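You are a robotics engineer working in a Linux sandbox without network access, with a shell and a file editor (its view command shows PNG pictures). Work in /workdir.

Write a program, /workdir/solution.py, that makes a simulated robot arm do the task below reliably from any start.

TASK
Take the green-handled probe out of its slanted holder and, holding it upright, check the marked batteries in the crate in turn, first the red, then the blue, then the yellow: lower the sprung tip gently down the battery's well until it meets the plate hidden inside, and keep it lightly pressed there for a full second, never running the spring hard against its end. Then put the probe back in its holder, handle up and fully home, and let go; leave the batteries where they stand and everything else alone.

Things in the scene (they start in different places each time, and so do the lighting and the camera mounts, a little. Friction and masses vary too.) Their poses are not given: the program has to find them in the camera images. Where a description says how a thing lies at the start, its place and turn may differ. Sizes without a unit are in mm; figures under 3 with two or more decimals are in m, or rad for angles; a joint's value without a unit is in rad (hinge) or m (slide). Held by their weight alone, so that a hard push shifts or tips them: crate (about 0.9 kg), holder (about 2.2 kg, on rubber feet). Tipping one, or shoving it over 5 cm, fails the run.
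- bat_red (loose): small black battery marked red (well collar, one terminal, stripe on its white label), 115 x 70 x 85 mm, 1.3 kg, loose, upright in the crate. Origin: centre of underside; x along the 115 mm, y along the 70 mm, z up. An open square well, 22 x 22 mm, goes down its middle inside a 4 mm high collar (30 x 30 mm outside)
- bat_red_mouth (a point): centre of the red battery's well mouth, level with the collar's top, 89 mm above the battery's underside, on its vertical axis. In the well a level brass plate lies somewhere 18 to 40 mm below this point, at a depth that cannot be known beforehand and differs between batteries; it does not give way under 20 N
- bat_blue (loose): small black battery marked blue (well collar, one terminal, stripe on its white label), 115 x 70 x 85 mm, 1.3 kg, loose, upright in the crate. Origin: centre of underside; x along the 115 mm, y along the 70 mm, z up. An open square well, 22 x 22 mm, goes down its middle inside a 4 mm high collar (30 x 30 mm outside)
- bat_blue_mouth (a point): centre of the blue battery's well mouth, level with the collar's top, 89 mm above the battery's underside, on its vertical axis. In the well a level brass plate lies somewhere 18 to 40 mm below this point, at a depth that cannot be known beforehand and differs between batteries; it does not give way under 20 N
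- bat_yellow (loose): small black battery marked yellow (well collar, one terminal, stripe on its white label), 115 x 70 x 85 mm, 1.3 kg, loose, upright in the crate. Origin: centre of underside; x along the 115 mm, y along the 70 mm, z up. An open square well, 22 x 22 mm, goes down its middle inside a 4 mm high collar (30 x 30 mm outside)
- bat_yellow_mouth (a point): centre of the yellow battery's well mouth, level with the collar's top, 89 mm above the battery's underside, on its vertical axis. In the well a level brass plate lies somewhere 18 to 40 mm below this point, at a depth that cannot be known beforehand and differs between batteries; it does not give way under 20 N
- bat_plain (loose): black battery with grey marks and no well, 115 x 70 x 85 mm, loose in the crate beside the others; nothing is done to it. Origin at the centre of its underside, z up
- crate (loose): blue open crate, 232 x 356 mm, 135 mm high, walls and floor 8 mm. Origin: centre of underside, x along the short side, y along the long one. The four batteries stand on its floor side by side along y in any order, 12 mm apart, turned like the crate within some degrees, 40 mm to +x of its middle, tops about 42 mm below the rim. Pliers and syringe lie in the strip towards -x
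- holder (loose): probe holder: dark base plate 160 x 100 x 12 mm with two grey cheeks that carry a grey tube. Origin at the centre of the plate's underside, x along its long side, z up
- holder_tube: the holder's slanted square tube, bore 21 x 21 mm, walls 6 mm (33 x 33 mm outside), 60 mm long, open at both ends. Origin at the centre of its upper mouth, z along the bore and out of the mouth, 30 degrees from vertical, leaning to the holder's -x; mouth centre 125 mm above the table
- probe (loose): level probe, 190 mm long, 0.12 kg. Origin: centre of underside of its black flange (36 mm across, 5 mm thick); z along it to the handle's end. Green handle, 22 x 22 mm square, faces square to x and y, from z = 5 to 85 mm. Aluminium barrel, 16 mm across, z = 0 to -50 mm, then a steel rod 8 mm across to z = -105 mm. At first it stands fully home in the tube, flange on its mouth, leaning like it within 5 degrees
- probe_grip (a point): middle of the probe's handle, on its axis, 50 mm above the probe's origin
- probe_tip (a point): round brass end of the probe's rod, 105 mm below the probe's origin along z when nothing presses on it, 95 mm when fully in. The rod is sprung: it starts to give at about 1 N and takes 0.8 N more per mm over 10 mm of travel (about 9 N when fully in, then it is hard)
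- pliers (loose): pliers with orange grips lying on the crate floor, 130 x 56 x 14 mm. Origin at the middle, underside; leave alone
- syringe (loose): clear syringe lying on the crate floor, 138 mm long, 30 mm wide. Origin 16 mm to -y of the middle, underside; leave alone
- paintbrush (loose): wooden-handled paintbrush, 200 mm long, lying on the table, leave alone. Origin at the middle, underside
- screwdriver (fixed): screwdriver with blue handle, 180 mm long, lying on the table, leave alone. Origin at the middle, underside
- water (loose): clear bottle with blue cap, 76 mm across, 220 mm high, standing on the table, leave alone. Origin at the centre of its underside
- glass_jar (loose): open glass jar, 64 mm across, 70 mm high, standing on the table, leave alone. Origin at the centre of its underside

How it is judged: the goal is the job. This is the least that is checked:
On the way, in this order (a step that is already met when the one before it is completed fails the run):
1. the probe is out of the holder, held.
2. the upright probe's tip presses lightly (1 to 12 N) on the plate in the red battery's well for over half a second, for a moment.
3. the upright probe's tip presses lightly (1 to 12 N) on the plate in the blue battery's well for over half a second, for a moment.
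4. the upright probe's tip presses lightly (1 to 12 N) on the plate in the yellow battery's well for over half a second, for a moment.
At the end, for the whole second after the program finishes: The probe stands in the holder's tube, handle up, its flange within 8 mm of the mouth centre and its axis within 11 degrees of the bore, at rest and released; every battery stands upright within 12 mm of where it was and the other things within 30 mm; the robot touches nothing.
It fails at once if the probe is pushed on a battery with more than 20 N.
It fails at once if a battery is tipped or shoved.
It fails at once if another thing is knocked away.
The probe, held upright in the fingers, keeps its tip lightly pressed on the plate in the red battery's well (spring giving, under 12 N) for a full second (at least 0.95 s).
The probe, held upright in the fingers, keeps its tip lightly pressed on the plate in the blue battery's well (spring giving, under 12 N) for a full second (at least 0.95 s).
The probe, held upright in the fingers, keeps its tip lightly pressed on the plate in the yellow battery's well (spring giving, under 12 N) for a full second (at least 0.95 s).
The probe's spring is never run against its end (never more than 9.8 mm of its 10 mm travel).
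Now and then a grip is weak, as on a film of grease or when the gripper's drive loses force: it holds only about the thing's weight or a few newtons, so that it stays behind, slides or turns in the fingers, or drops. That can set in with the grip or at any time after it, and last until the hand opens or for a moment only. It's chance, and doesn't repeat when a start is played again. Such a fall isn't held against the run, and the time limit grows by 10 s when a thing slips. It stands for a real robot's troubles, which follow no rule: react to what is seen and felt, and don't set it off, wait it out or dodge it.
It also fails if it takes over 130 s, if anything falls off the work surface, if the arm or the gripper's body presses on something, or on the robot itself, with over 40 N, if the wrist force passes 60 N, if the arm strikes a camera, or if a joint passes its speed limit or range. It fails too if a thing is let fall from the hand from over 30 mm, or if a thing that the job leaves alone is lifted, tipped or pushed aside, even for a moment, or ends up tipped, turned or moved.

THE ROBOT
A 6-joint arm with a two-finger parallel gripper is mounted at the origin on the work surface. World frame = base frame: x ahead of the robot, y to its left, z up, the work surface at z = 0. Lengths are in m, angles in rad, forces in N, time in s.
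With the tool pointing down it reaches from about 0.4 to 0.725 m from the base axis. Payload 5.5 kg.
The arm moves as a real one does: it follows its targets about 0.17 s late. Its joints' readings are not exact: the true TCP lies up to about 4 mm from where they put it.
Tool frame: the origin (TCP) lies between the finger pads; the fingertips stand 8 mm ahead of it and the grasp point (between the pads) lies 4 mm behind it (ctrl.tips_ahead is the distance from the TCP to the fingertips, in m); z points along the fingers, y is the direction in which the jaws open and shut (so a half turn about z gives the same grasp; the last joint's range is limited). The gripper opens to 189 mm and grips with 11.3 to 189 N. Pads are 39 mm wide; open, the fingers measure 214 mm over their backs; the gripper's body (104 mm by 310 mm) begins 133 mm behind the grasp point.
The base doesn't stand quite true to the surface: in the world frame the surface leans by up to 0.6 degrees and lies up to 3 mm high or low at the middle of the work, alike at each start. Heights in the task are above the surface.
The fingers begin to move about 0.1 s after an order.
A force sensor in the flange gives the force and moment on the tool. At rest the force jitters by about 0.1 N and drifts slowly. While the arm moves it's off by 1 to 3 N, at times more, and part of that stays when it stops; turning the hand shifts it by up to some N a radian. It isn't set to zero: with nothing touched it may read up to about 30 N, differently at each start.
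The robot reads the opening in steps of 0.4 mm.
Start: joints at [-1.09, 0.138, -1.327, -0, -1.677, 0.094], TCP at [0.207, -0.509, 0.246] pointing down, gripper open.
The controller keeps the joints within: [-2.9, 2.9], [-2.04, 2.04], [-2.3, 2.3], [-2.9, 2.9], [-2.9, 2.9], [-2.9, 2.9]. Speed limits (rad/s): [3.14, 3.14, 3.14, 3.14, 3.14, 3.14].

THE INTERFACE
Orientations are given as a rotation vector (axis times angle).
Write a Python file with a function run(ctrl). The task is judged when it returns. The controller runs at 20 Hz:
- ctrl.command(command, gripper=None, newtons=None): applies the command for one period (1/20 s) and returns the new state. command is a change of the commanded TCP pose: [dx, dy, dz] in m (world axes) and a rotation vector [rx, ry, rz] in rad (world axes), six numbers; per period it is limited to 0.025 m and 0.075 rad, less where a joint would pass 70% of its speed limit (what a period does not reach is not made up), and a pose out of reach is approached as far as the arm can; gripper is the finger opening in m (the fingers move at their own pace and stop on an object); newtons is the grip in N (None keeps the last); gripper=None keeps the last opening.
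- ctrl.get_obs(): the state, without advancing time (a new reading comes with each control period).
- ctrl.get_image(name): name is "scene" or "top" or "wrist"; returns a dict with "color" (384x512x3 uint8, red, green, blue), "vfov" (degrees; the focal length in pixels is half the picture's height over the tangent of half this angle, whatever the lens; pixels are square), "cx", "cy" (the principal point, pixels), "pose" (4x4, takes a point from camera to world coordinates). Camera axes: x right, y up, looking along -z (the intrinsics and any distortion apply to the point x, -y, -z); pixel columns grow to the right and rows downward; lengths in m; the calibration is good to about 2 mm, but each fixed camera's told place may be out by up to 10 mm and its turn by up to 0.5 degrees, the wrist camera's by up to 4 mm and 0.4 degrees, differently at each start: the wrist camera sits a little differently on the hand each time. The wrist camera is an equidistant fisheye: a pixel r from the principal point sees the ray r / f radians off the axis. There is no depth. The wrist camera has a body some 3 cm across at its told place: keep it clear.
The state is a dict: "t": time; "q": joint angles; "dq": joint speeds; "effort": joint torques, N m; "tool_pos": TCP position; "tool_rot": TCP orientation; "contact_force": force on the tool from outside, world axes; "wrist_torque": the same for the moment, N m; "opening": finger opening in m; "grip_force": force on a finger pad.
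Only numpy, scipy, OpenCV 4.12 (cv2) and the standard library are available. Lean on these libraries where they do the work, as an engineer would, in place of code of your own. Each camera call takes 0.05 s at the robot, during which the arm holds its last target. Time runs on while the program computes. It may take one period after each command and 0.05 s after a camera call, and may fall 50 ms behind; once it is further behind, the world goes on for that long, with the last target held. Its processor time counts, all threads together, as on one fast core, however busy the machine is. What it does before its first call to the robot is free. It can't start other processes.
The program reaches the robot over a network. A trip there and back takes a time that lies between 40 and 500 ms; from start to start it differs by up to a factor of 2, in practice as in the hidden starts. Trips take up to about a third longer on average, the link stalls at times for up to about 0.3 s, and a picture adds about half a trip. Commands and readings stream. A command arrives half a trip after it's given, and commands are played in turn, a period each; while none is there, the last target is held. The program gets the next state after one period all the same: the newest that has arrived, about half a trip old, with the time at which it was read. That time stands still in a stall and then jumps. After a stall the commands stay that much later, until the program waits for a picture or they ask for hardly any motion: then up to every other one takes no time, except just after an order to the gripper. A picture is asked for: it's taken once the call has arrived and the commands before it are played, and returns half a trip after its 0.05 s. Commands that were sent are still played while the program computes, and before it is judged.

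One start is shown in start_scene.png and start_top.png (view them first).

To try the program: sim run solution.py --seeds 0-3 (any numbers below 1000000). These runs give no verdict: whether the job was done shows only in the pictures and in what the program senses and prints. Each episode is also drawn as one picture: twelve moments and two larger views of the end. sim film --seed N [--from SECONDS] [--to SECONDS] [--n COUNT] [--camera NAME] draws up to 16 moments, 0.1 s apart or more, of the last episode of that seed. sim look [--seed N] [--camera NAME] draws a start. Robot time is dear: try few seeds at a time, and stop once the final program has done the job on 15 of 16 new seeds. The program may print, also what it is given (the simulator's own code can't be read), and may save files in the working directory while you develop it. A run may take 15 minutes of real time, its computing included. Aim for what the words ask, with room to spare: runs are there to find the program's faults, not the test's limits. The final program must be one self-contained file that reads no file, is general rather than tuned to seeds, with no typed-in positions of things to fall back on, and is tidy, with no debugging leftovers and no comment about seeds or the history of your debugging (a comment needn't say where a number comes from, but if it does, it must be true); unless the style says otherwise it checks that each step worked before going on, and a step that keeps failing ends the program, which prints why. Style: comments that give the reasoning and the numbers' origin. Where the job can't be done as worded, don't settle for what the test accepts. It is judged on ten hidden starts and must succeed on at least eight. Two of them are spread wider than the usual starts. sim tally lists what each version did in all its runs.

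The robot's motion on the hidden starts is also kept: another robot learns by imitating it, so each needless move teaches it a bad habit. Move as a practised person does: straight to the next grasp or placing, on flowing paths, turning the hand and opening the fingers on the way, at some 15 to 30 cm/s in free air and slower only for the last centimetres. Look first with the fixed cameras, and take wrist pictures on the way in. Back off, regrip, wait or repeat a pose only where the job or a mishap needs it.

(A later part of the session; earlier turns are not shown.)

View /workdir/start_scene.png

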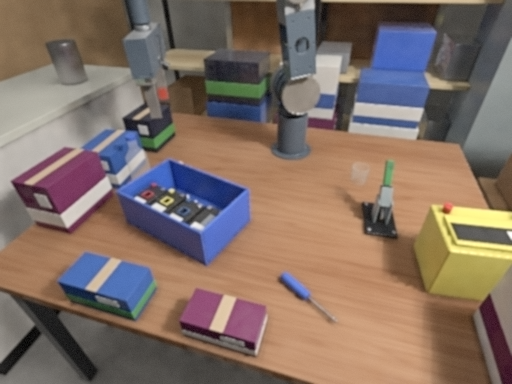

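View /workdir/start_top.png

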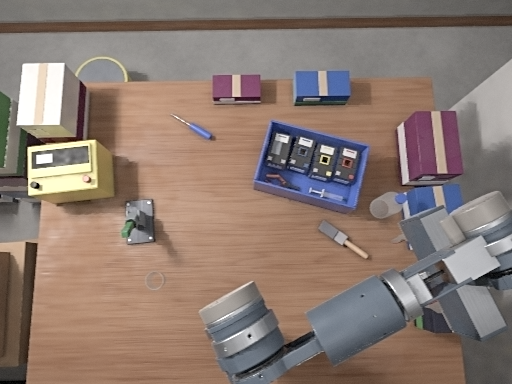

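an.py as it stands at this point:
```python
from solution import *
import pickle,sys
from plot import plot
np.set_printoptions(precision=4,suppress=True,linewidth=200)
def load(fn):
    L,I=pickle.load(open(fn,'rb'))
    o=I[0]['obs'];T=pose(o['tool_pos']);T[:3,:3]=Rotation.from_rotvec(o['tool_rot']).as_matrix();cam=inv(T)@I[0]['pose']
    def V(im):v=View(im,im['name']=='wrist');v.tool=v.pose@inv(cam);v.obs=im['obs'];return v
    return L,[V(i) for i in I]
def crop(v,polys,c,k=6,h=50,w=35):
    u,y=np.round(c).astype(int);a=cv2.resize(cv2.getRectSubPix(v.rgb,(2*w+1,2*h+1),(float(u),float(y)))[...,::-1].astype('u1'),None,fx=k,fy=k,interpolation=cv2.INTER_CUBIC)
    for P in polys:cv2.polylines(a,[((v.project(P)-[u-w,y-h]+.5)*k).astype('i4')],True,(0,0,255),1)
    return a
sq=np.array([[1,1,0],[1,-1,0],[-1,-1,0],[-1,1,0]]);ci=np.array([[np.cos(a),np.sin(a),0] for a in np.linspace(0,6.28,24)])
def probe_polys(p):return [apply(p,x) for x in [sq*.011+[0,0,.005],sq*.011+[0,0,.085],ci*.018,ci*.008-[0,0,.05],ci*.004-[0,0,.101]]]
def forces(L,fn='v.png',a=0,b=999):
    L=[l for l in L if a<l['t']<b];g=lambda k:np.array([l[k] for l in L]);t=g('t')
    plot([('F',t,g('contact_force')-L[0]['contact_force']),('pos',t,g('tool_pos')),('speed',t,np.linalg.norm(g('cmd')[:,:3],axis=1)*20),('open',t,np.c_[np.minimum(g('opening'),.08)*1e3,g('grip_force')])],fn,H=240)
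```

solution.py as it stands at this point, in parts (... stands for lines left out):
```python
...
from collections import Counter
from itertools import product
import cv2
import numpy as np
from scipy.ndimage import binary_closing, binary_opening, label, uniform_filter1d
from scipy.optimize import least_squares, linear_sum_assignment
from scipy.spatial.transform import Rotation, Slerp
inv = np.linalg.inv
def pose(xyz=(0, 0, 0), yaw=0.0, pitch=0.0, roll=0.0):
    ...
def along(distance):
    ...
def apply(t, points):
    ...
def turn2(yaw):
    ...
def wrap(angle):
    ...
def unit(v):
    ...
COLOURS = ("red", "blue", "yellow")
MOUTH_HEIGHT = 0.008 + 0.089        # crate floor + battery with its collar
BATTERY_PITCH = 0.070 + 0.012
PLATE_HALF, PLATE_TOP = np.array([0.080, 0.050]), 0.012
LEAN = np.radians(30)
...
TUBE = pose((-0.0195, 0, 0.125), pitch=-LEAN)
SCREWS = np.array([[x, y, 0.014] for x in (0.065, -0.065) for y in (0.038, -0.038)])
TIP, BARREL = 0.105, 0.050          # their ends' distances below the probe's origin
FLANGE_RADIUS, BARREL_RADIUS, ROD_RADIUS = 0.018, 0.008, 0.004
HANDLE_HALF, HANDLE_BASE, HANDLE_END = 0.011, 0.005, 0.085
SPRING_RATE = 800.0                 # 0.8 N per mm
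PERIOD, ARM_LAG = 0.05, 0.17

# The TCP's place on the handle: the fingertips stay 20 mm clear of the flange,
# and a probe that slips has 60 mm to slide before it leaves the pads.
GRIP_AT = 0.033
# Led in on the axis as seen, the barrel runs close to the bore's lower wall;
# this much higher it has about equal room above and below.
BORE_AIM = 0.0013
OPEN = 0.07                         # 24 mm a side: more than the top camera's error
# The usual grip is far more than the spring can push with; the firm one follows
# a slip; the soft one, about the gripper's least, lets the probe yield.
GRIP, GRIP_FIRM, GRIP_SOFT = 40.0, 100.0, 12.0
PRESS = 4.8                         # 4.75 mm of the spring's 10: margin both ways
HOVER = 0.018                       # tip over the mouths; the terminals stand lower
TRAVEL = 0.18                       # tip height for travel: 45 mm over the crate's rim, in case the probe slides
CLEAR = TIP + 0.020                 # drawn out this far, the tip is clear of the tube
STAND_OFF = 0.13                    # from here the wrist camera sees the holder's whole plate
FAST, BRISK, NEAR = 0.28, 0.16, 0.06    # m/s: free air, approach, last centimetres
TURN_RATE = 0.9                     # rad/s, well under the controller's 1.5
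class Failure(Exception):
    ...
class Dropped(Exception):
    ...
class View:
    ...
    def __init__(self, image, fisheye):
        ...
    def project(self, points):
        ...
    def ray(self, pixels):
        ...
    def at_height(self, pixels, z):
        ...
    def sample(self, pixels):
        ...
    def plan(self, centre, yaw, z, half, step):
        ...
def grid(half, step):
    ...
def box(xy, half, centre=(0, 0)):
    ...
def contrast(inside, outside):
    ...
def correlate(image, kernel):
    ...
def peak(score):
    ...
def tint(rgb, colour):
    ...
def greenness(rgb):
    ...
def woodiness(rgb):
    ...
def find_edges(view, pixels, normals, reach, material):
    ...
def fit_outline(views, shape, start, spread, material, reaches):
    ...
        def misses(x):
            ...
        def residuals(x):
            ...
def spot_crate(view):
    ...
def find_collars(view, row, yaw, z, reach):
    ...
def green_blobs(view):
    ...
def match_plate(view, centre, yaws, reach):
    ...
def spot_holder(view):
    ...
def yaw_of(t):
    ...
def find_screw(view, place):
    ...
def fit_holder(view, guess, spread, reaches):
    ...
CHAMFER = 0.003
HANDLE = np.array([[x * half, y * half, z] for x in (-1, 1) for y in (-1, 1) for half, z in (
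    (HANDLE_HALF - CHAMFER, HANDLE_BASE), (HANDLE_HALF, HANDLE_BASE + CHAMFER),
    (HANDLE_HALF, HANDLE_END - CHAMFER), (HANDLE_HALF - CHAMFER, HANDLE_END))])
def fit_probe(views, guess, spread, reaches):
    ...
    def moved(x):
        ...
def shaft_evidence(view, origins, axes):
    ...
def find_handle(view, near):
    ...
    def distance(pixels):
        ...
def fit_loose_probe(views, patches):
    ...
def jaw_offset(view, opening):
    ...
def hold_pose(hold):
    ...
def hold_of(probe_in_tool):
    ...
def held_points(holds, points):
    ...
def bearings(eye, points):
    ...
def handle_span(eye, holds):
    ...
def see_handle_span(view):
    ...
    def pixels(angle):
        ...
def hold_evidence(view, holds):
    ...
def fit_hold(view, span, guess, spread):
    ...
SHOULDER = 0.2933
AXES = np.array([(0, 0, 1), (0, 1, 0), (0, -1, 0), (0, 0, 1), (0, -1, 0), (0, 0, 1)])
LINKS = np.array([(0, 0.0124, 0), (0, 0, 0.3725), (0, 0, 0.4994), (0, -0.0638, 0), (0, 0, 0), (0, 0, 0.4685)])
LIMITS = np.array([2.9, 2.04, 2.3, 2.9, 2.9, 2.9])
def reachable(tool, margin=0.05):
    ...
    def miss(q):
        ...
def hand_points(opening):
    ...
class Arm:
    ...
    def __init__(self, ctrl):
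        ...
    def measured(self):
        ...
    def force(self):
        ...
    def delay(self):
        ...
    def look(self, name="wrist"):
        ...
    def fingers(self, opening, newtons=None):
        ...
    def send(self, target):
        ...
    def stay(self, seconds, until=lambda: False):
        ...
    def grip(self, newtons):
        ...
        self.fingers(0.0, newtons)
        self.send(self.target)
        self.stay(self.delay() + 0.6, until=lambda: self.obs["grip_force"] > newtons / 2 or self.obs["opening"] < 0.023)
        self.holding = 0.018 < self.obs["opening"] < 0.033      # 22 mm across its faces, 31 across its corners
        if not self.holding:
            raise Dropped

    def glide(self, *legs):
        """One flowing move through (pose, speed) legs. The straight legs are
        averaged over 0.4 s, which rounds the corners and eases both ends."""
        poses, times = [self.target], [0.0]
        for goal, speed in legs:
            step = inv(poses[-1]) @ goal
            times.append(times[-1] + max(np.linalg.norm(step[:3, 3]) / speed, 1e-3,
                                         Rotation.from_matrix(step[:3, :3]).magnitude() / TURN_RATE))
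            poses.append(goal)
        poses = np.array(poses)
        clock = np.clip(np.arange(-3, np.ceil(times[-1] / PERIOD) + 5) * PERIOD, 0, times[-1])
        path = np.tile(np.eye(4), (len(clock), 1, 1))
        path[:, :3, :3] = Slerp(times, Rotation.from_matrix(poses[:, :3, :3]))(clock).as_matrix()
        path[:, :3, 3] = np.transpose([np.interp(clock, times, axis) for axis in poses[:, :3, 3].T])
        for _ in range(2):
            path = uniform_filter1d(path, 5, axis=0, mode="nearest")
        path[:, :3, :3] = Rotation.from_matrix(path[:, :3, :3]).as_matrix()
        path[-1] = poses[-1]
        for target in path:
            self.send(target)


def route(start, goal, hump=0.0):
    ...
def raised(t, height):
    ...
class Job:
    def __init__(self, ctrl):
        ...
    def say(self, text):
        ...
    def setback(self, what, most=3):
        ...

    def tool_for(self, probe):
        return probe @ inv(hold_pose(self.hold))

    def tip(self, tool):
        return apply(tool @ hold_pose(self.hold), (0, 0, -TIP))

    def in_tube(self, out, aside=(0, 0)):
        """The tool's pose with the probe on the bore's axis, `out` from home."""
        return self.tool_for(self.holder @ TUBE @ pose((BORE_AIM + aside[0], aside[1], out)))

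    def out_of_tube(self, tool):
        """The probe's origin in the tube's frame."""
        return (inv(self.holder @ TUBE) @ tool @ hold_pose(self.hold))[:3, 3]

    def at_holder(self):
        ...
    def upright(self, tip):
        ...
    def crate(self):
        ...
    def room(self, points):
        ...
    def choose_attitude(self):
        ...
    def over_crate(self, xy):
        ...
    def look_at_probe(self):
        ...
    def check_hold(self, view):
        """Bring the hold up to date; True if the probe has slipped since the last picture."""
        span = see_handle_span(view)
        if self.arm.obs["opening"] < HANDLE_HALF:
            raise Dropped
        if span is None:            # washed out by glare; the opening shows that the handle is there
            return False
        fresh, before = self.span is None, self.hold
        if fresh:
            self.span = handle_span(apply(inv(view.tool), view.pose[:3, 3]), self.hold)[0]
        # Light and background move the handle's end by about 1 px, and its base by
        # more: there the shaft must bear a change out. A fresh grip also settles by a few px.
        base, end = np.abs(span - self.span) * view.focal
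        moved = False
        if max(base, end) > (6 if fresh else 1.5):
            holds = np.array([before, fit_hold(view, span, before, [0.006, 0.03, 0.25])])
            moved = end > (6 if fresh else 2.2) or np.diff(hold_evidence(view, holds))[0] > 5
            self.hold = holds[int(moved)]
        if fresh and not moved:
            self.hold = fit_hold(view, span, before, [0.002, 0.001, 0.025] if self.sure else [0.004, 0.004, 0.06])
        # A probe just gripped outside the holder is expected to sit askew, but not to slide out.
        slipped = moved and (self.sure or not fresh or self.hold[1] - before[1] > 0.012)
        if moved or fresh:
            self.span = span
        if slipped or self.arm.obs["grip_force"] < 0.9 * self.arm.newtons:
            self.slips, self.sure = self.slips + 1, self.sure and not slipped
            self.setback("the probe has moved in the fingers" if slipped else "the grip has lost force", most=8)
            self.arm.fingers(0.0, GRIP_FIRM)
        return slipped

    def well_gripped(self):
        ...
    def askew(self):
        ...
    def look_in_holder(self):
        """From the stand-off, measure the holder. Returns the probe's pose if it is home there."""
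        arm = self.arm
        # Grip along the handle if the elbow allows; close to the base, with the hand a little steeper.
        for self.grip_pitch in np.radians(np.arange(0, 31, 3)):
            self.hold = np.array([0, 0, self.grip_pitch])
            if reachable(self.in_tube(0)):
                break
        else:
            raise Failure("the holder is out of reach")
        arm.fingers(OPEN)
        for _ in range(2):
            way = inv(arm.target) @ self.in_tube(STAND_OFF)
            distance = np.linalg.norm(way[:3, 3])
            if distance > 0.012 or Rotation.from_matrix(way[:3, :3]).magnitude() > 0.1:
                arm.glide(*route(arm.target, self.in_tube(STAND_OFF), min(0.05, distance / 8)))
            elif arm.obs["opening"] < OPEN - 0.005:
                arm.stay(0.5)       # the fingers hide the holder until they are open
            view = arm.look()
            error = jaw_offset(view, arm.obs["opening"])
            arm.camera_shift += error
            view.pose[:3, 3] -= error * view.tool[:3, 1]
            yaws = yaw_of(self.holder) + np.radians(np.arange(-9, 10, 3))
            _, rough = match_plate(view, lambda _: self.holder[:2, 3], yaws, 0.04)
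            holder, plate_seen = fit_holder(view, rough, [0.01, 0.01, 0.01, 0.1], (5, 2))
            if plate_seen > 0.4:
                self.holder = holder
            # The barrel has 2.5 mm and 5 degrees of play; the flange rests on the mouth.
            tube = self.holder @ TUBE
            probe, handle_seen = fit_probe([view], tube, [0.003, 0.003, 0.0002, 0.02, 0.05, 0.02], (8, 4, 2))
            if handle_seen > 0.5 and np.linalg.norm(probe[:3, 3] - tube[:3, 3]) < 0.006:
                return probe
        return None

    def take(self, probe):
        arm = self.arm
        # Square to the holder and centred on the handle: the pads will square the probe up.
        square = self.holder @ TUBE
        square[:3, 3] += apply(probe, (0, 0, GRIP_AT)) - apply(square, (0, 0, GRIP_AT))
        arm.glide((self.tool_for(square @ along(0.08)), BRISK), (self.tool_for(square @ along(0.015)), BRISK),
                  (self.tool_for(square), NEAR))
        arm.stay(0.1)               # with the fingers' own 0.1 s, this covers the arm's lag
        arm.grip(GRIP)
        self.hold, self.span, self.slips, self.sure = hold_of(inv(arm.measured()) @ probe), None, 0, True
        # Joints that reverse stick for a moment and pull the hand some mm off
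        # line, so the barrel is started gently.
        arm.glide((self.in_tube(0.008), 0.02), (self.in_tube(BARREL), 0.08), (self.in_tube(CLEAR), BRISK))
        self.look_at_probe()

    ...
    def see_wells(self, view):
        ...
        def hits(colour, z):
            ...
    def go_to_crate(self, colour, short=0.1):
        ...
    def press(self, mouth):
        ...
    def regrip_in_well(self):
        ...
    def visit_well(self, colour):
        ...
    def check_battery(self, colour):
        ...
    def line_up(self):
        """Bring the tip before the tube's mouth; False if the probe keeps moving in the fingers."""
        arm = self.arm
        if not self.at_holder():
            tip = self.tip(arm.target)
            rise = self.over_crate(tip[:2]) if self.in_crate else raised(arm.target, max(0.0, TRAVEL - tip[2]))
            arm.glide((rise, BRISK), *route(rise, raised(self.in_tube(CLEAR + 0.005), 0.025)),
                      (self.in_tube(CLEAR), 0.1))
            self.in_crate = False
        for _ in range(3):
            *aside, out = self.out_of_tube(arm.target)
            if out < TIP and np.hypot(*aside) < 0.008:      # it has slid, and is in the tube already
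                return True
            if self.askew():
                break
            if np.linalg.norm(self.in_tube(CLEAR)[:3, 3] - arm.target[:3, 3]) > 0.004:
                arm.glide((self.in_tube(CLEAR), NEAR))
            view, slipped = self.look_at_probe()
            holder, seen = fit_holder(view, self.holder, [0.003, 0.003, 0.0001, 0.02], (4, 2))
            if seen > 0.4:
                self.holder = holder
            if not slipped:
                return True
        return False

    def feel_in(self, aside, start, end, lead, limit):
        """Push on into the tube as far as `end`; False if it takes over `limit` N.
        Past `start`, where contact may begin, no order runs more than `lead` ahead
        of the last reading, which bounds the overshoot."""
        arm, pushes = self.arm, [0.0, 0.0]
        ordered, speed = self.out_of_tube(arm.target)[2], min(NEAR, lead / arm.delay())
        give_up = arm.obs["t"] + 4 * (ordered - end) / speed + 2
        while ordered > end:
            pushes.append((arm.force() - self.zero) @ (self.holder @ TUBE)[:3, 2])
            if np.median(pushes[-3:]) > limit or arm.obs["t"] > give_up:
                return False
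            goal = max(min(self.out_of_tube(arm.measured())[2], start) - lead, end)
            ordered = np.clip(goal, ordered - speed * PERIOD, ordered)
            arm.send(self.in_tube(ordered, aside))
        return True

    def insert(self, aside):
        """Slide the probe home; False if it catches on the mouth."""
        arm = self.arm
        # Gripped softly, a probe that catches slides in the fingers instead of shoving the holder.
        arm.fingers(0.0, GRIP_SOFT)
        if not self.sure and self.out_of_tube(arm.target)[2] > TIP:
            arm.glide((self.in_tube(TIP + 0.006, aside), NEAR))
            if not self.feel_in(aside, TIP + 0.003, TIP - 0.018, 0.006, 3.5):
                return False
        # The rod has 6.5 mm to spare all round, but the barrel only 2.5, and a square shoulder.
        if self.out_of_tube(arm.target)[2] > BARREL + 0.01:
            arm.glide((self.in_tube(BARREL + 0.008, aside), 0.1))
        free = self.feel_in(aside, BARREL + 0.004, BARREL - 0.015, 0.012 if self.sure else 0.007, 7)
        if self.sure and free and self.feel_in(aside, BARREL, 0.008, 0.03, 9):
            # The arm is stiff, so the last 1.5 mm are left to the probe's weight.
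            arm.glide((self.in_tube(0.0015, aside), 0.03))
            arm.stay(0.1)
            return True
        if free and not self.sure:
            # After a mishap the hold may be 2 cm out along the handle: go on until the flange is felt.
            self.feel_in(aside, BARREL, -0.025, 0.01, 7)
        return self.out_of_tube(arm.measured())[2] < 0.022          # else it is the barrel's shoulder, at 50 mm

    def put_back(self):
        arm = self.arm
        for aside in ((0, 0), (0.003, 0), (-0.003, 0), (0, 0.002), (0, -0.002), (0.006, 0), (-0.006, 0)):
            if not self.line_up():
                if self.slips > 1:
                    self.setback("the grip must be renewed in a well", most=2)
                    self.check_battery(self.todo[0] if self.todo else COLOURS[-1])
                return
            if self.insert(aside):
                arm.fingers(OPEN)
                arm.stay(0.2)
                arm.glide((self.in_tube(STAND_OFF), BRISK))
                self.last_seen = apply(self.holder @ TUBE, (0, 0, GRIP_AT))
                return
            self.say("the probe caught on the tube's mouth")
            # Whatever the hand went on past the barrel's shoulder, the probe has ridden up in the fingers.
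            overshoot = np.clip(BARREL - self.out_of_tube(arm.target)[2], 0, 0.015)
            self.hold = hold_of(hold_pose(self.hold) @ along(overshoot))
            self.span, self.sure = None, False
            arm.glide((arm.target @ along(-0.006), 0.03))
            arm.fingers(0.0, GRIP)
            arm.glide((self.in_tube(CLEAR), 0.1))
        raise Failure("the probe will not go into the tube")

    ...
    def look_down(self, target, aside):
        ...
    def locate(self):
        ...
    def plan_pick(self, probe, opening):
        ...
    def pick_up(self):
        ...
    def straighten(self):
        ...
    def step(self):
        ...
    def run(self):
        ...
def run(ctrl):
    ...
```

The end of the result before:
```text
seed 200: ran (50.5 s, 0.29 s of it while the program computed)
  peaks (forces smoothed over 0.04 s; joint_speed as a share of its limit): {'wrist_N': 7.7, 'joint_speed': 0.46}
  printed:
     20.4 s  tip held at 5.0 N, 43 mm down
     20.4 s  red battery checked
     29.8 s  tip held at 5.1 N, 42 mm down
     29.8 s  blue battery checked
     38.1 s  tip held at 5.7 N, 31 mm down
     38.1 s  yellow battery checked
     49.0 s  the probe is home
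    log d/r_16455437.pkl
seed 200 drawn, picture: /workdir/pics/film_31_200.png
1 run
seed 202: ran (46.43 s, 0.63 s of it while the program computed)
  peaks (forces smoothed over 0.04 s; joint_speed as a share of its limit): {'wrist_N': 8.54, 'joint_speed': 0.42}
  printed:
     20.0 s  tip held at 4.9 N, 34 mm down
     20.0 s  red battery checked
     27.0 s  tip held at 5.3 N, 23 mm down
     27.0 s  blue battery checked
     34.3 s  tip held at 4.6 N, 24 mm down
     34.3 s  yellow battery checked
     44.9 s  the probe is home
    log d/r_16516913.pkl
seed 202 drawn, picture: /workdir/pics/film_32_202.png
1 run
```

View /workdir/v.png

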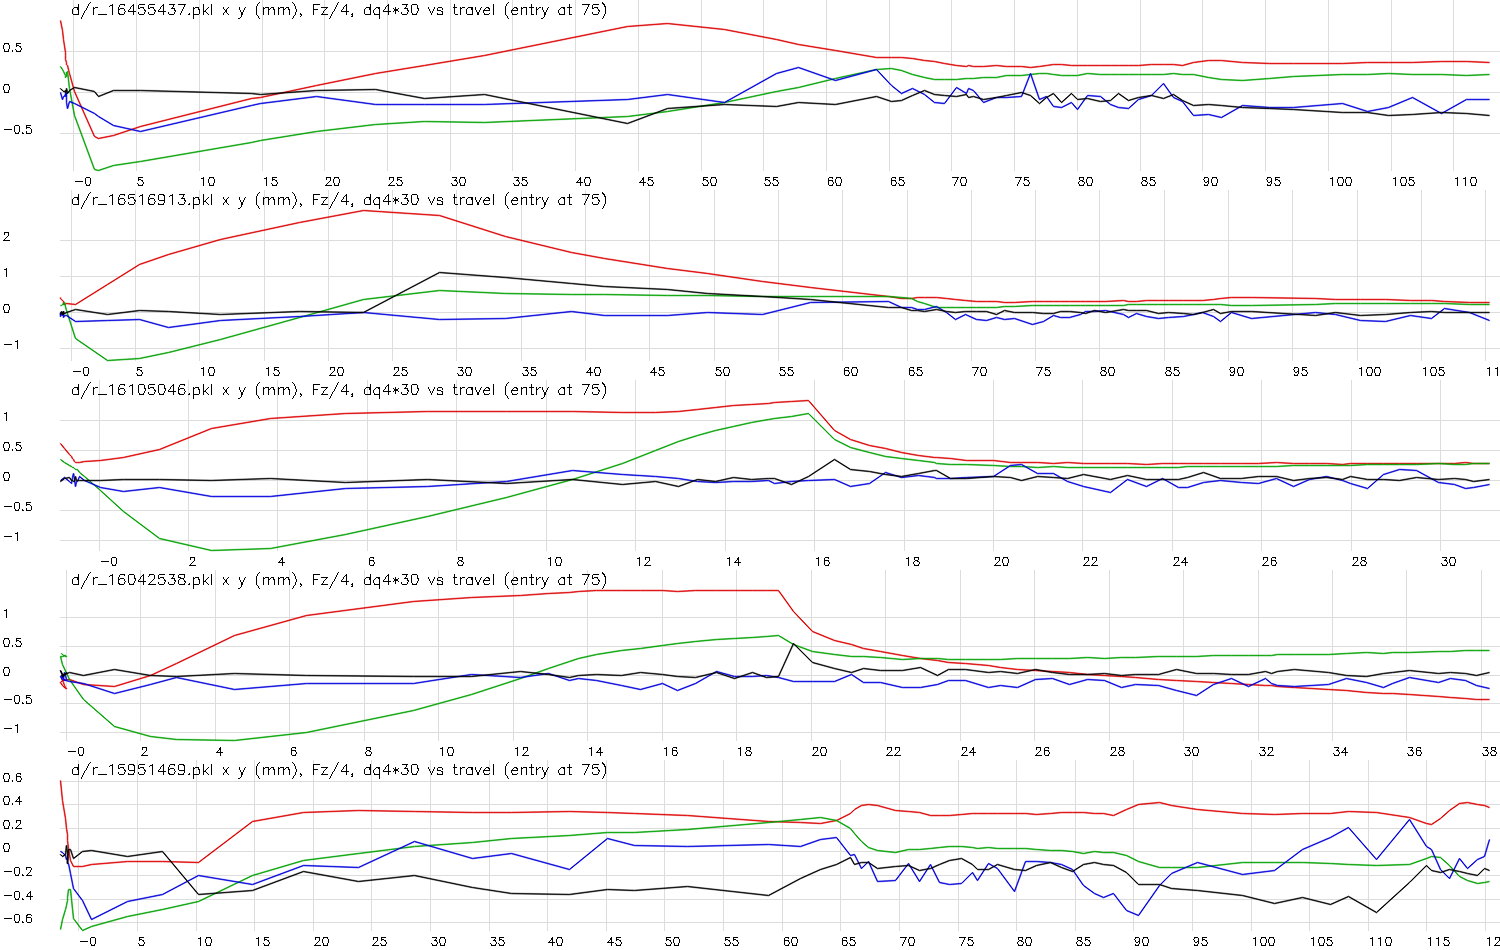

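```bash
cd /workdir && cat > rp.py <<'E'
from an import *
import solution
class Rp:
    def __init__(s,fn):s.L,s.I=pickle.load(open(fn,'rb'));s.i=s.j=0;s.o=s.I[0]['obs']
    def get_obs(s):return s.o
    def command(s,c,**k):s.o=s.L[s.i];s.i+=1;return s.o
    def get_image(s,n):im=s.I[s.j];s.j+=1;s.o=im['obs'];return im
if __name__=='__main__':
  rows=[]
  for fn in sys.argv[1:]:
    S=[];oi=Job.insert;ol=Job.look_at_probe;oh=Job.look_in_holder
    def lp(j):
        r=ol(j);j.v=r[0];S.append((r[0],j.holder.copy(),j.hold.copy()));return r
    def ins(j,a):S.append((j.v,j.holder.copy(),j.hold.copy()));print('hold',j.hold*[1e3,1e3,57.3],'holder',j.holder[:3,3],S[0][1][:3,3]);raise Failure('x')
    Job.look_at_probe=lp;Job.insert=ins
    solution.run(Rp(fn));Job.insert=oi;Job.look_at_probe=ol
    r=[]
    for v,h,hold in (S[0],S[-1]):
        t=h@TUBE;c=v.project(t[:3,3])+[0,4]
        r+=[crop(v,[],c,k=9,h=26,w=18),crop(v,[apply(t,sq*.0105),apply(t,sq*.0165)]+probe_polys(v.tool@hold_pose(hold)),c,k=9,h=26,w=18)]
    rows.append(np.hstack(r))
  cv2.imwrite('v.png',np.vstack(rows))
E
python3 rp.py d/r_16455437.pkl d/r_16516913.pkl | grep hold\ ; ls d/r_*.pkl | wc -l
```

View /workdir/v.png

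```text
hold [-0.2265  0.4052 -0.7091] holder [ 0.4131  0.2686 -0.0012] [ 0.4132  0.2689 -0.0012]
hold [-0.4872  0.458   2.7332] holder [ 0.4165  0.3336 -0.0026] [ 0.4168  0.3336 -0.0026]
24
```

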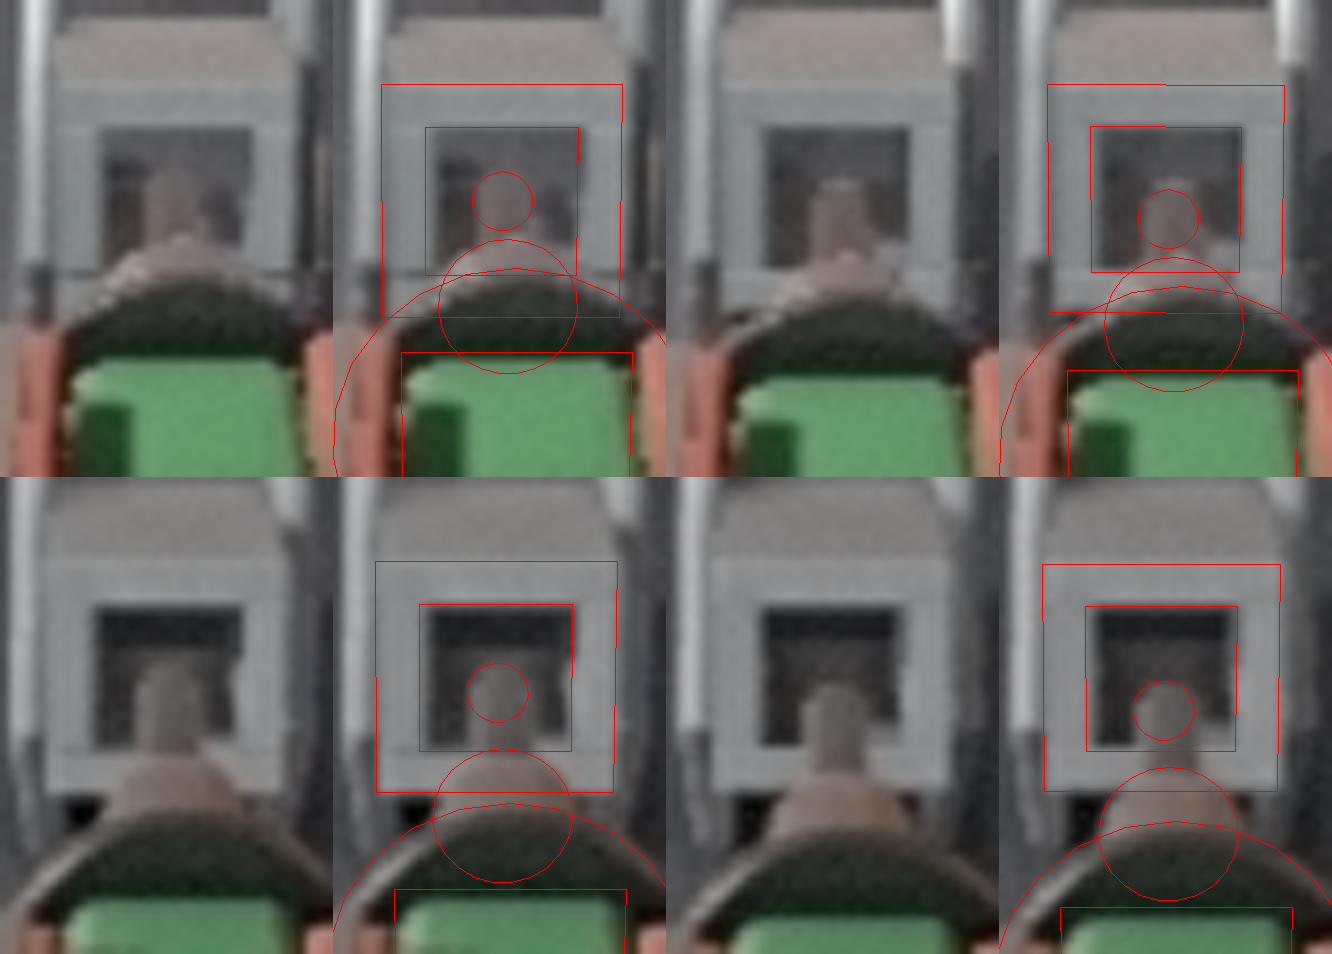

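```bash
cd /workdir && cat > sag.py <<'E'
from rp import *
import subprocess
rows=[]
for seed,fn in zip(sys.argv[1::2],sys.argv[2::2]):
    S=[];oi=Job.insert;ol=Job.look_at_probe
    def lp(j):
        r=ol(j);j.v=r[0];return r
    def ins(j,a):S.append(j);raise Failure('x')
    Job.look_at_probe=lp;Job.insert=ins;R=Rp(fn);solution.run(R);Job.insert=oi;Job.look_at_probe=ol
    j=S[0];t0=j.arm.obs['t'];L=R.L[R.i:]
    def M(l):T=pose(l['tool_pos']);T[:3,:3]=Rotation.from_rotvec(l['tool_rot']).as_matrix();return T
    ts=np.array([l['t'] for l in L]);outs=np.array([j.out_of_tube(M(l)) for l in L])
    t1=ts[np.argmax(outs[:,2]<.054)];t0=round(t0,1);dt=round((t1-t0)/3,1)
    o=subprocess.run(f'sim film --seed {seed} --from {t0} --to {t0+3*dt} --n 4 --camera wrist',shell=True,capture_output=True,text=True).stdout.split()[-1]
    im=cv2.imread(o);r=[];ref=None
    for k,(y,x) in enumerate([(0,0),(0,600),(450,0),(450,600)]):
        a=cv2.resize(im[y:y+450,x:x+600,::-1],(512,384),interpolation=cv2.INTER_AREA)
        l=L[np.argmin(abs(ts-(t0+k*dt)))];T=M(l);v=View(dict(R.I[R.j-1],color=a),True);v.tool=T;v.pose=T@inv(j.v.tool)@j.v.pose
        print(round(l['t'],2),t0+k*dt,j.out_of_tube(T)*1e3,see_handle_span(v)*v.focal,l['grip_force'])
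        t=j.holder@TUBE
        r.append(crop(v,[apply(t,sq*.0105)]+probe_polys(T@hold_pose(j.hold))[2:],v.project(apply(T,[0,0,.1])),k=9,h=26,w=18))
    rows.append(np.hstack(r))
cv2.imwrite('v.png',np.vstack(rows))
E
python3 sag.py 200 d/r_16455437.pkl 202 d/r_16516913.pkl | grep -v ' s  '
```

View /workdir/v.png

```text
Stopped: x
42.88 42.9 [  2.2584  -0.2371 125.833 ] [ 93.25   129.4055] 39.921918511390686
43.52 43.5 [  0.8167   0.9175 123.0741] [ 93.1881 129.4142] 11.954856365919113
44.08 44.1 [ 2.1022  0.2459 80.6105] [ 93.0486 129.4638] 11.95469006896019
44.67 44.699999999999996 [ 1.6118 -0.0892 55.2888] [ 93.153  129.4267] 11.95401281118393
Stopped: x
38.83 38.8 [  1.9911  -0.3794 125.5032] [ 87.8261 131.5399] 39.998931884765625
39.38 39.4 [  1.7646   0.4722 124.29  ] [ 87.801  131.6089] 12.000226825475693
39.98 40.0 [ 2.3508 -0.4664 75.1579] [ 87.7995 131.5177] 11.999717205762863
40.58 40.599999999999994 [ 1.6303 -0.114  55.8364] [ 87.821  131.5155] 12.000117301940918
```

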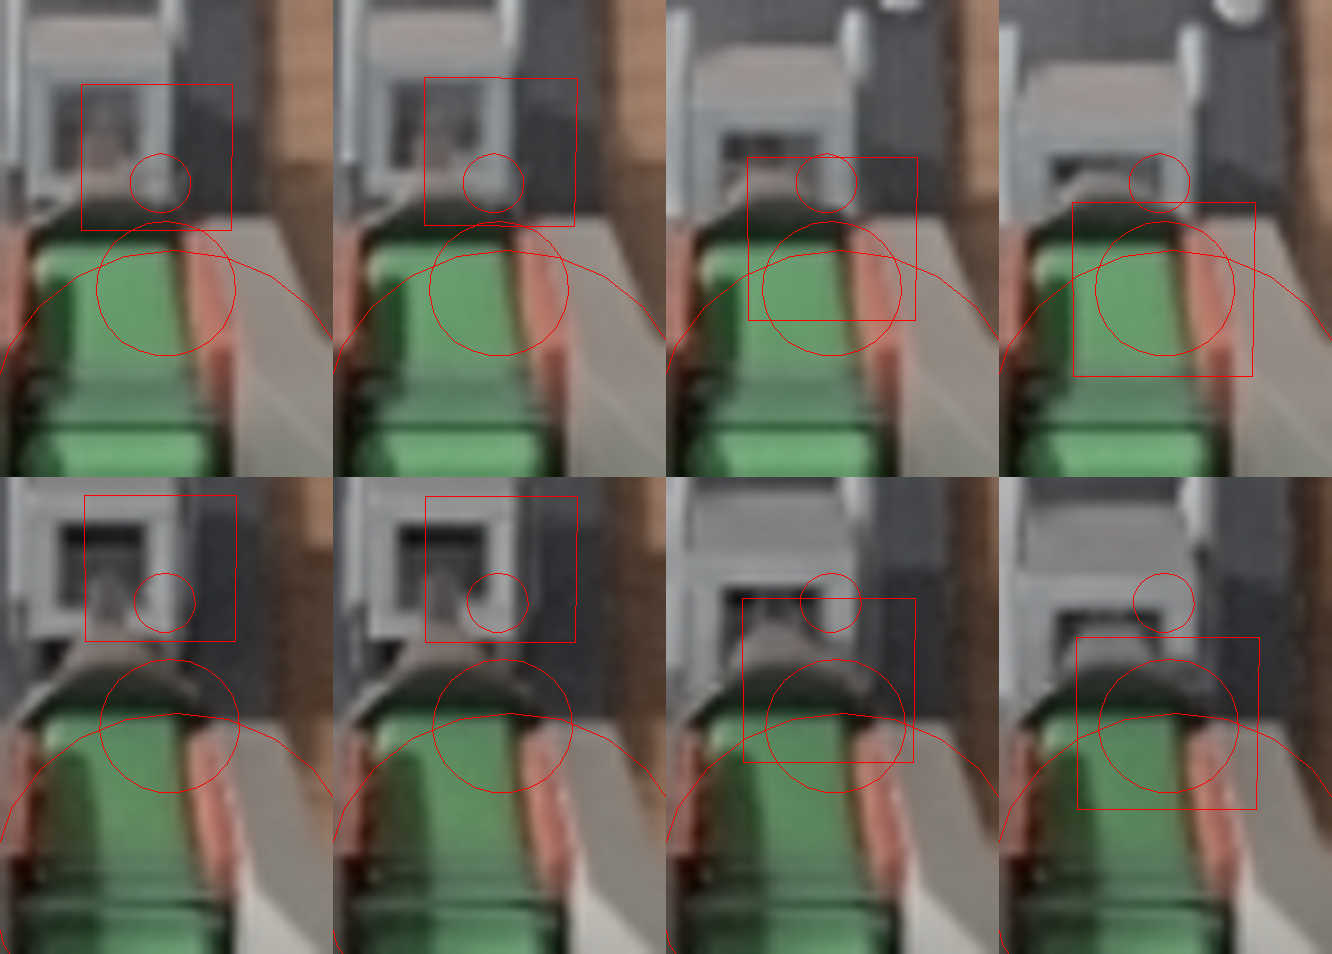

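```bash
cd /workdir && cat > catch.py <<'E'
from an import *
import glob,os
for fn in sorted(glob.glob('d/r_*.pkl'),key=os.path.getmtime):
    L,W=load(fn)
    idx=[i for i,l in enumerate(L) if l['k'].get('newtons')==12]
    if not idx:continue
    for i0 in idx:
        S=L[i0:i0+110];T=Rotation.from_rotvec(S[0]['tool_rot']).as_matrix()
        F=np.array([(l['contact_force']-S[0]['contact_force'])@T for l in S])
        if F[:,2].min()>-9:print(fn,round(S[0]['t'],1),'ok',F[:,2].min().round(1));continue
        k=np.argmax(F[:,2]<-6);P=np.array([(l['tool_pos']-S[0]['tool_pos'])@T for l in S])*1e3;C=np.cumsum([l['cmd'][:3]@T for l in S],0)*1e3
        print(fn,round(S[0]['t'],1),'HIT at',round(S[k]['t'],2))
        for j in range(max(k-3,0),min(k+10,len(S))):print('   ',round(S[j]['t'],2),P[j].round(1),C[j,2].round(1),F[j].round(1),((S[j]['wrist_torque']-S[0]['wrist_torque'])@T).round(2))
        for v in W:
            if v.fisheye and abs(v.obs['t']-S[k]['t'])<5 and v.obs['opening']<.03:print('   span',round(v.obs['t'],1),see_handle_span(v)*v.focal)
E
python3 catch.py
```

```text
d/r_14181541.pkl 44.2 ok -1.8
d/r_14189348.pkl 47.4 HIT at 51.21
    51.05 [ -1.9   1.2 121.2] 123.8 [ 2.9 -0.6 -0.6] [-0.01  1.08 -0.  ]
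    51.11 [ -2.    1.2 122.8] 123.8 [ 1.9 -1.1  0. ] [-0.01  1.08  0.01]
    51.16 [ -2.    1.2 123.8] 123.8 [ 2.1 -1.  -0.7] [0.   1.09 0.02]
    51.21 [ -2.    1.1 124.1] 123.8 [ -2.3   0.4 -16.8] [-0.54 -0.26  0.05]
    51.26 [ -2.    1.1 124.1] 123.8 [ -3.8   0.9 -18.6] [-0.75 -0.62  0.06]
    51.31 [ -2.    1.1 124.2] 123.8 [ -3.7   1.9 -19.3] [-0.9  -0.66  0.05]
    51.36 [ -2.    1.  124.2] 123.8 [ -4.3   1.9 -19.3] [-1.02 -0.78  0.07]
    51.41 [ -2.    1.  124.2] 123.4 [ -4.2   1.8 -19.8] [-1.06 -0.74  0.07]
    51.47 [ -2.    1.  124.2] 122.5 [ -4.1   2.  -19.7] [-1.09 -0.76  0.08]
    51.52 [ -2.    1.  124.2] 120.6 [ -4.4   2.1 -20. ] [-1.11 -0.72  0.08]
    51.57 [ -2.    1.  124.2] 117.4 [ -4.    2.1 -19.9] [-1.11 -0.75  0.07]
    51.62 [ -2.1   0.8 124.5] 112.6 [-0.1 -1.  -1.6] [0.06 0.24 0.02]
    51.66 [ -2.2   0.9 124.7] 106.5 [-0.  -0.3 -1.8] [ 0.03  0.21 -0.02]
   span 47.3 [ 99.245  166.9371]
d/r_14644618.pkl 36.3 ok -2.2
d/r_14648720.pkl 39.4 ok -1.6
d/r_14674857.pkl 50.0 ok -1.2
d/r_14937545.pkl 54.0 ok -1.9
d/r_15035357.pkl 34.3 ok -1.8
d/r_15035357.pkl 48.3 ok -3.0
d/r_15035357.pkl 72.6 ok -1.6
d/r_15115923.pkl 15.8 ok -2.1
d/r_15115923.pkl 52.8 ok -2.2
d/r_15336519.pkl 57.5 ok -1.6
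d/r_15336519.pkl 66.3 ok -2.6
d/r_15336519.pkl 75.0 ok -4.3
d/r_15336519.pkl 79.4 ok -3.8
d/r_15336519.pkl 83.7 ok -3.0
d/r_15336519.pkl 92.3 ok -1.4
d/r_15336519.pkl 101.5 ok -0.5
d/r_15605727.pkl 24.5 ok -1.2
d/r_15605727.pkl 63.4 ok -1.9
d/r_15699015.pkl 36.0 ok -1.5
d/r_15700951.pkl 40.6 ok -2.4
d/r_15704037.pkl 43.5 ok -2.1
d/r_15713328.pkl 38.0 HIT at 39.94
    39.77 [-2.2  1.  72.9] 80.6 [1.4 0.8 0.1] [0.04 0.75 0.02]
    39.84 [-2.2  1.  74.4] 81.5 [ 0.8  0.6 -0.6] [0.02 0.76 0.04]
    39.89 [-2.3  1.  75.4] 82.5 [ 1.   0.5 -0.7] [0.02 0.78 0.04]
    39.94 [-2.2  1.  76.3] 83.5 [  1.2   0.7 -13.8] [-0.24  0.76 -0.  ]
    39.99 [-1.7  0.7 76.7] 84.5 [ -0.6   1.9 -24.8] [-0.61  0.06 -0.01]
    40.04 [-1.4  0.5 77.1] 84.4 [  0.6   2.  -26.5] [-0.73  0.45  0.02]
    40.09 [-1.1  0.2 77.7] 84.0 [  1.1   2.7 -26.4] [-0.78  0.47  0.  ]
    40.15 [-1.1  0.1 78.7] 83.3 [  0.6   2.7 -25.9] [-0.79  0.47  0.02]
    40.2 [-1.1  0.1 79.6] 82.1 [  0.4   2.6 -26.4] [-0.82  0.47 -0.  ]
    40.24 [-1.1  0.1 80.4] 80.3 [  0.5   2.2 -26.8] [-0.84  0.48 -0.01]
    40.29 [-1.1  0.1 81.3] 78.0 [  0.5   2.4 -26.4] [-0.86  0.48 -0.  ]
    40.35 [-1.1  0.1 82.5] 75.4 [  0.6   2.7 -25.9] [-0.86  0.48  0.01]
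    40.38 [-1.2  0.1 83. ] 72.5 [  0.6   2.6 -25.5] [-0.87  0.5  -0.01]
   span 37.9 [ 99.2431 163.0398]
   span 42.3 [103.1973 166.9307]
   span 43.4 [103.1828 166.9162]
d/r_15713328.pkl 43.4 ok -2.5
d/r_15713328.pkl 51.8 ok -1.7
d/r_15757038.pkl 41.5 ok -0.7
d/r_15769623.pkl 39.9 HIT at 40.73
    40.59 [-1.  -1.  15.2] 54.4 [-0.7  0.2 -0.7] [-0.01  0.02  0.02]
    40.64 [-0.9 -0.8 19.8] 58.4 [-0.8  0.6 -1.4] [0.01 0.01 0.04]
    40.68 [-0.8 -0.7 23.8] 61.7 [-1.1 -0.2 -4.1] [ 0.09 -0.18  0.04]
    40.73 [-0.7 -0.7 28.5] 64.1 [-0.2 -0.  -7.7] [-0.05  0.24  0.04]
    40.78 [-0.6 -0.7 33.4] 65.5 [ 1.6  0.6 -0.4] [0.07 0.41 0.04]
    40.83 [-0.8 -0.4 38.6] 66.3 [ 1.  -0.3 -0.8] [-0.02  0.39 -0.01]
    40.87 [-0.9 -0.3 42.1] 66.7 [ 1.8 -0.2 -0.9] [-0.04  0.51 -0.  ]
    40.92 [-1.  -0.2 47. ] 66.8 [ 0.8 -0.2 -1.3] [-0.02  0.72  0.02]
    40.96 [-0.9 -0.1 50.9] 67.7 [0.3 0.7 0.5] [0.01 0.51 0.04]
    41.01 [-0.9  0.  55.1] 68.6 [-0.2  0.2 -0.4] [0.02 0.37 0.03]
    41.09 [-1.   0.1 60.8] 69.6 [ 0.3 -0.6 -0. ] [-0.01  0.42  0.01]
    41.11 [-1.   0.1 61.6] 70.5 [ 0.2  0.  -0.1] [-0.01  0.43  0.02]
    41.16 [-1.   0.1 63.5] 71.4 [ 0.2 -0.7 -0.6] [-0.03  0.41 -0.  ]
   span 35.9 [100.1326 164.7741]
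   span 39.8 [100.2364 164.1008]
   span 44.3 [104.2682 169.2109]
   span 45.4 [104.4331 169.2277]
d/r_15769623.pkl 45.4 ok -2.3
d/r_15769623.pkl 55.3 ok -0.7
d/r_15951469.pkl 44.0 ok -2.3
d/r_16042538.pkl 69.3 ok -1.6
d/r_16105046.pkl 56.5 ok -1.2
d/r_16455437.pkl 42.9 ok -1.9
d/r_16516913.pkl 38.8 ok -1.7
```

```bash
cd /workdir && cp solution.py sol_v30.py && cat > refit.py <<'E'
from an import *
import glob,os
for fn in sorted(glob.glob('d/r_*.pkl'),key=os.path.getmtime):
    L,W=load(fn);idx=[l['t'] for l in L if l['k'].get('newtons')==12]
    P=[v for v in W if v.fisheye and .018<v.obs['opening']<.03 and idx and v.obs['t']<=idx[0]]
    if len(P)<4:continue
    e=jaw_offset(W[2],W[2].obs['opening']);o=[]
    for v in P:v.pose[:3,3]-=e*v.tool[:3,1]
    s=see_handle_span(P[0])
    if s is None:continue
    h=fit_hold(P[0],s,np.zeros(3),[.003,.002,.06]);h=fit_hold(P[0],s,h,[.002,.001,.025])
    b=lambda h:apply(hold_pose(h),(0,0,-BARREL))[0]*1e3
    for v in P[1:]:
        s2=see_handle_span(v)
        o.append(np.nan if s2 is None else b(fit_hold(v,s2,h,[.002,.001,.025]))-b(h))
    print(fn,(h*[1e3,1e3,57.3]).round(1),np.round(o,1),((s2-s)*v.focal).round(1))
E
python3 refit.py
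```

```text
d/r_14181541.pkl [-1.5  0.  -0.5] [-0.   0.7  0.7  0.7 -0.1] [-0.  -0.4]
d/r_14189348.pkl [-0.4 -1.   0.5] [-0.3 -0.3  0.3 -0.1 -0.3] [-0.  0.]
d/r_14644618.pkl [-0.5  2.   0.5] [ 1.1  0.8  3.6  0.6 -1.4] [-0.1  0. ]
d/r_14648720.pkl [-0.4  1.  -0.2] [-0.9 -0.4 -0.3 -0.2 -0.8] [ 0.  -0.1]
d/r_14674857.pkl [ 0.   1.  -0.5] [-0.2 -0.1  2.2  2.7  3.3  3.8] [ -7.8 -15. ]
d/r_14937545.pkl [ 0.5  1.  -0.2] [-0.7  1.7  3.4  1.   3.   1.8] [ -7.  -13.7]
d/r_15035357.pkl [-0.  -1.   2.2] [-0.1  0.5  8.5  9.   7.4] [-13.5 -25.3]
d/r_15336519.pkl [-1.1  0.  -0.2] [-6.3 -5.1 15.  15.2] [-26.    9.4]
d/r_15699015.pkl [-0.3  0.   5.7] [-0.1 -0.3  0.2  0.2  0.3] [-0.   0.1]
d/r_15700951.pkl [-0.4  0.   2.6] [-0.2 -0.   0.   0.3 -0.3] [0.  0.1]
d/r_15704037.pkl [ 0.2  0.  -0.2] [-0.7 -0.1 -0.  -0.6 -0.3] [0. 0.]
d/r_15713328.pkl [ 0.   1.  -0.9] [ 0.9  0.   0.6  0.9 -0.4] [0.3 0. ]
d/r_15757038.pkl [ 0.   0.  -0.9] [-4.7 -4.5 -5.1 -4.  -7.3 -7.4] [ 4.7 -5.6]
d/r_15769623.pkl [-0.3  0.  -0.2] [-0.   0.3  0.3 -0.2 -0.9] [0.1 0. ]
d/r_15951469.pkl [ 0.2  1.  -0.5] [0.4 1.3 1.4 1.4 0.3] [0. 0.]
d/r_16042538.pkl [-0.4  0.  -0.5] [-0.9 -0.   9.3  9.5  9.5  9.5  9.4] [-10.    5.8]
d/r_16105046.pkl [ 1.7 -4.  11.9] [-0.3 -0.7  0.8  0.6  0.4] [0.7 1.7]
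d/r_16455437.pkl [-0.   0.  -0.5] [-0.4  0.1  0.4  0.  -0.2 -0.7 -0.3  0.3] [0. 0.]
d/r_16516913.pkl [-0.2  0.   2.9] [-0.8 -1.3 -0.8 -0.8 -0.8 -0.9 -0.3 -0.9] [0.  0.1]
```

```bash
cd /workdir && python3 - <<'E'
s=open('solution.py').read()
def rep(a,b):
    global s
    assert s.count(a)==1,a
    s=s.replace(a,b)
rep('''# Led in on the axis as seen, the barrel runs close to the bore's lower wall;
# this much higher it has about equal room above and below.
BORE_AIM = 0.0013
''','''# The probe is led in this much steeper than the bore. When the barrel reaches the
# mouth the tip is then 2 mm off the lower wall, which stops a probe that swings
# down in the fingers before its barrel has used up its 2.5 mm of room.
ENTRY_TILT = np.radians(5)
ENTRY_AIM = 0.0005                  # a little high, since any such swing is downwards
''')
rep('''    def glide(self, *legs):
        """One flowing move through (pose, speed) legs. The straight legs are
        averaged over 0.4 s, which rounds the corners and eases both ends."""''',
'''    def glide(self, *legs, each=lambda: None):
        """One flowing move through (pose, speed) legs, calling `each` every period. The
        straight legs are averaged over 0.4 s, which rounds the corners and eases both ends."""''')
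rep('''        for target in path:
            self.send(target)
''','''        for target in path:
            each()
            self.send(target)
''')
rep('''    def in_tube(self, out, aside=(0, 0)):
        """The tool's pose with the probe on the bore's axis, `out` from home."""
        return self.tool_for(self.holder @ TUBE @ pose((BORE_AIM + aside[0], aside[1], out)))
''','''    def in_tube(self, out):
        """The tool's pose with the probe on the bore's axis, `out` from home."""
        return self.tool_for(self.holder @ TUBE @ along(out))

    def lead_in(self, out, aside=(0, 0)):
        """The same for the way in: through the mouth's centre, tilted until the barrel is in."""
        tilt = ENTRY_TILT * np.clip(out / BARREL, 0, 1)
        return self.tool_for(self.holder @ TUBE @ pose((ENTRY_AIM + aside[0], aside[1], 0), pitch=tilt) @ along(out))
''')
rep('''        """The probe's origin in the tube's frame."""
        return (inv(self.holder @ TUBE) @ tool @ hold_pose(self.hold))[:3, 3]
''','''        """How far the probe's flange is from home, along the probe."""
        return -(inv(tool @ hold_pose(self.hold)) @ self.holder @ TUBE)[2, 3]
''')
rep('''            arm.glide((rise, BRISK), *route(rise, raised(self.in_tube(CLEAR + 0.005), 0.025)),
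                      (self.in_tube(CLEAR), 0.1))''','''            arm.glide((rise, BRISK), *route(rise, raised(self.lead_in(CLEAR + 0.005), 0.025)),
                      (self.lead_in(CLEAR), 0.1))''')
rep('''            *aside, out = self.out_of_tube(arm.target)
            if out < TIP and np.hypot(*aside) < 0.008:      # it has slid, and is in the tube already
''','''            *aside, out = apply(inv(self.holder @ TUBE), self.tip(arm.target))
            if out < 0 and np.hypot(*aside) < 0.008:        # it has slid, and is in the tube already
''')
rep('''            if np.linalg.norm(self.in_tube(CLEAR)[:3, 3] - arm.target[:3, 3]) > 0.004:
                arm.glide((self.in_tube(CLEAR), NEAR))''','''            if np.linalg.norm(self.lead_in(CLEAR)[:3, 3] - arm.target[:3, 3]) > 0.004:
                arm.glide((self.lead_in(CLEAR), NEAR))''')
rep("self.out_of_tube(arm.target)[2], min(NEAR","self.out_of_tube(arm.target), min(NEAR")
rep("min(self.out_of_tube(arm.measured())[2], start)","min(self.out_of_tube(arm.measured()), start)")
rep("arm.send(self.in_tube(ordered, aside))","arm.send(self.lead_in(ordered, aside))")
rep('''        arm = self.arm
        # Gripped softly, a probe that catches slides in the fingers instead of shoving the holder.
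        arm.fingers(0.0, GRIP_SOFT)
        if not self.sure and self.out_of_tube(arm.target)[2] > TIP:
            arm.glide((self.in_tube(TIP + 0.006, aside), NEAR))
''','''        arm = self.arm

        def soften():
            # Gripped softly, a barrel that catches slides in the fingers at some 25 N. But
            # the probe may also swing, so the grip stays firm until the tube has the rod.
            if arm.newtons > GRIP_SOFT and self.out_of_tube(arm.target) < TIP - 0.025:
                arm.fingers(0.0, GRIP_SOFT)

        if not self.sure and self.out_of_tube(arm.target) > TIP:
            arm.glide((self.lead_in(TIP + 0.006, aside), NEAR))
''')
rep('''        if self.out_of_tube(arm.target)[2] > BARREL + 0.01:
            arm.glide((self.in_tube(BARREL + 0.008, aside), 0.1))
''','''        arm.glide((self.lead_in(min(self.out_of_tube(arm.target), BARREL + 0.008), aside), 0.1), each=soften)
''')
rep("arm.glide((self.in_tube(0.0015, aside), 0.03))","arm.glide((self.lead_in(0.0015, aside), 0.03))")
rep("return self.out_of_tube(arm.measured())[2] < 0.022          #","return self.out_of_tube(arm.measured()) < 0.022             #")
rep("np.clip(BARREL - self.out_of_tube(arm.target)[2], 0, 0.015)","np.clip(BARREL - self.out_of_tube(arm.target), 0, 0.015)")
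rep('''            arm.glide((self.in_tube(CLEAR), 0.1))
        raise''','''            arm.glide((self.lead_in(CLEAR), 0.1))
        raise''')
rep('''        if fresh and not moved:
''','''        # Back at the holder the light is as in the first picture, so even a small change is real.
        if not moved and (fresh or self.at_holder() and max(base, end) > 0.8):
''')
open('solution.py','w').write(s)
E
grep -n "out_of_tube\|BORE_AIM" solution.py; sim run dev.py --seeds 204-206 | tee o204
```

```text
761:    def out_of_tube(self, tool):
1067:        ordered, speed = self.out_of_tube(arm.target), min(NEAR, lead / arm.delay())
1073:            goal = max(min(self.out_of_tube(arm.measured()), start) - lead, end)
1085:            if arm.newtons > GRIP_SOFT and self.out_of_tube(arm.target) < TIP - 0.025:
1088:        if not self.sure and self.out_of_tube(arm.target) > TIP:
1093:        arm.glide((self.lead_in(min(self.out_of_tube(arm.target), BARREL + 0.008), aside), 0.1), each=soften)
1103:        return self.out_of_tube(arm.measured()) < 0.022             # else it is the barrel's shoulder, at 50 mm
1121:            overshoot = np.clip(BARREL - self.out_of_tube(arm.target), 0, 0.015)
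seed 204: ran (46.73 s, 0.3 s of it while the program computed)
  peaks (forces smoothed over 0.04 s; joint_speed as a share of its limit): {'wrist_N': 22.79, 'joint_speed': 0.37}
  printed:
     18.8 s  tip held at 4.7 N, 29 mm down
     18.8 s  red battery checked
     26.3 s  tip held at 4.9 N, 32 mm down
     26.3 s  blue battery checked
     34.0 s  tip held at 5.1 N, 31 mm down
     34.0 s  yellow battery checked
     45.2 s  the probe is home
    log d/r_16847610.pkl
seed 205: ran (47.77 s, 0.33 s of it while the program computed)
  peaks (forces smoothed over 0.04 s; joint_speed as a share of its limit): {'wrist_N': 5.59, 'joint_speed': 0.49}
  printed:
     18.7 s  tip held at 5.2 N, 31 mm down
     18.7 s  red battery checked
     27.3 s  tip held at 5.3 N, 35 mm down
     27.3 s  blue battery checked
     35.7 s  tip held at 5.3 N, 39 mm down
     35.7 s  yellow battery checked
     46.3 s  the probe is home
    log d/r_16851808.pkl
seed 206: ran (44.13 s, 0.4 s of it while the program computed)
  peaks (forces smoothed over 0.04 s; joint_speed as a share of its limit): {'wrist_N': 9.99, 'joint_speed': 0.33}
  printed:
     17.6 s  tip held at 6.2 N, 36 mm down
     17.6 s  red battery checked
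     25.1 s  tip held at 5.1 N, 35 mm down
     25.1 s  blue battery checked
     32.4 s  tip held at 5.1 N, 36 mm down
     32.4 s  yellow battery checked
     42.6 s  the probe is home
    log d/r_16849256.pkl
seed 204 drawn, picture: /workdir/pics/film_35_204.png
seed 205 drawn, picture: /workdir/pics/film_35_205.png
seed 206 drawn, picture: /workdir/pics/film_35_206.png
3 run
```

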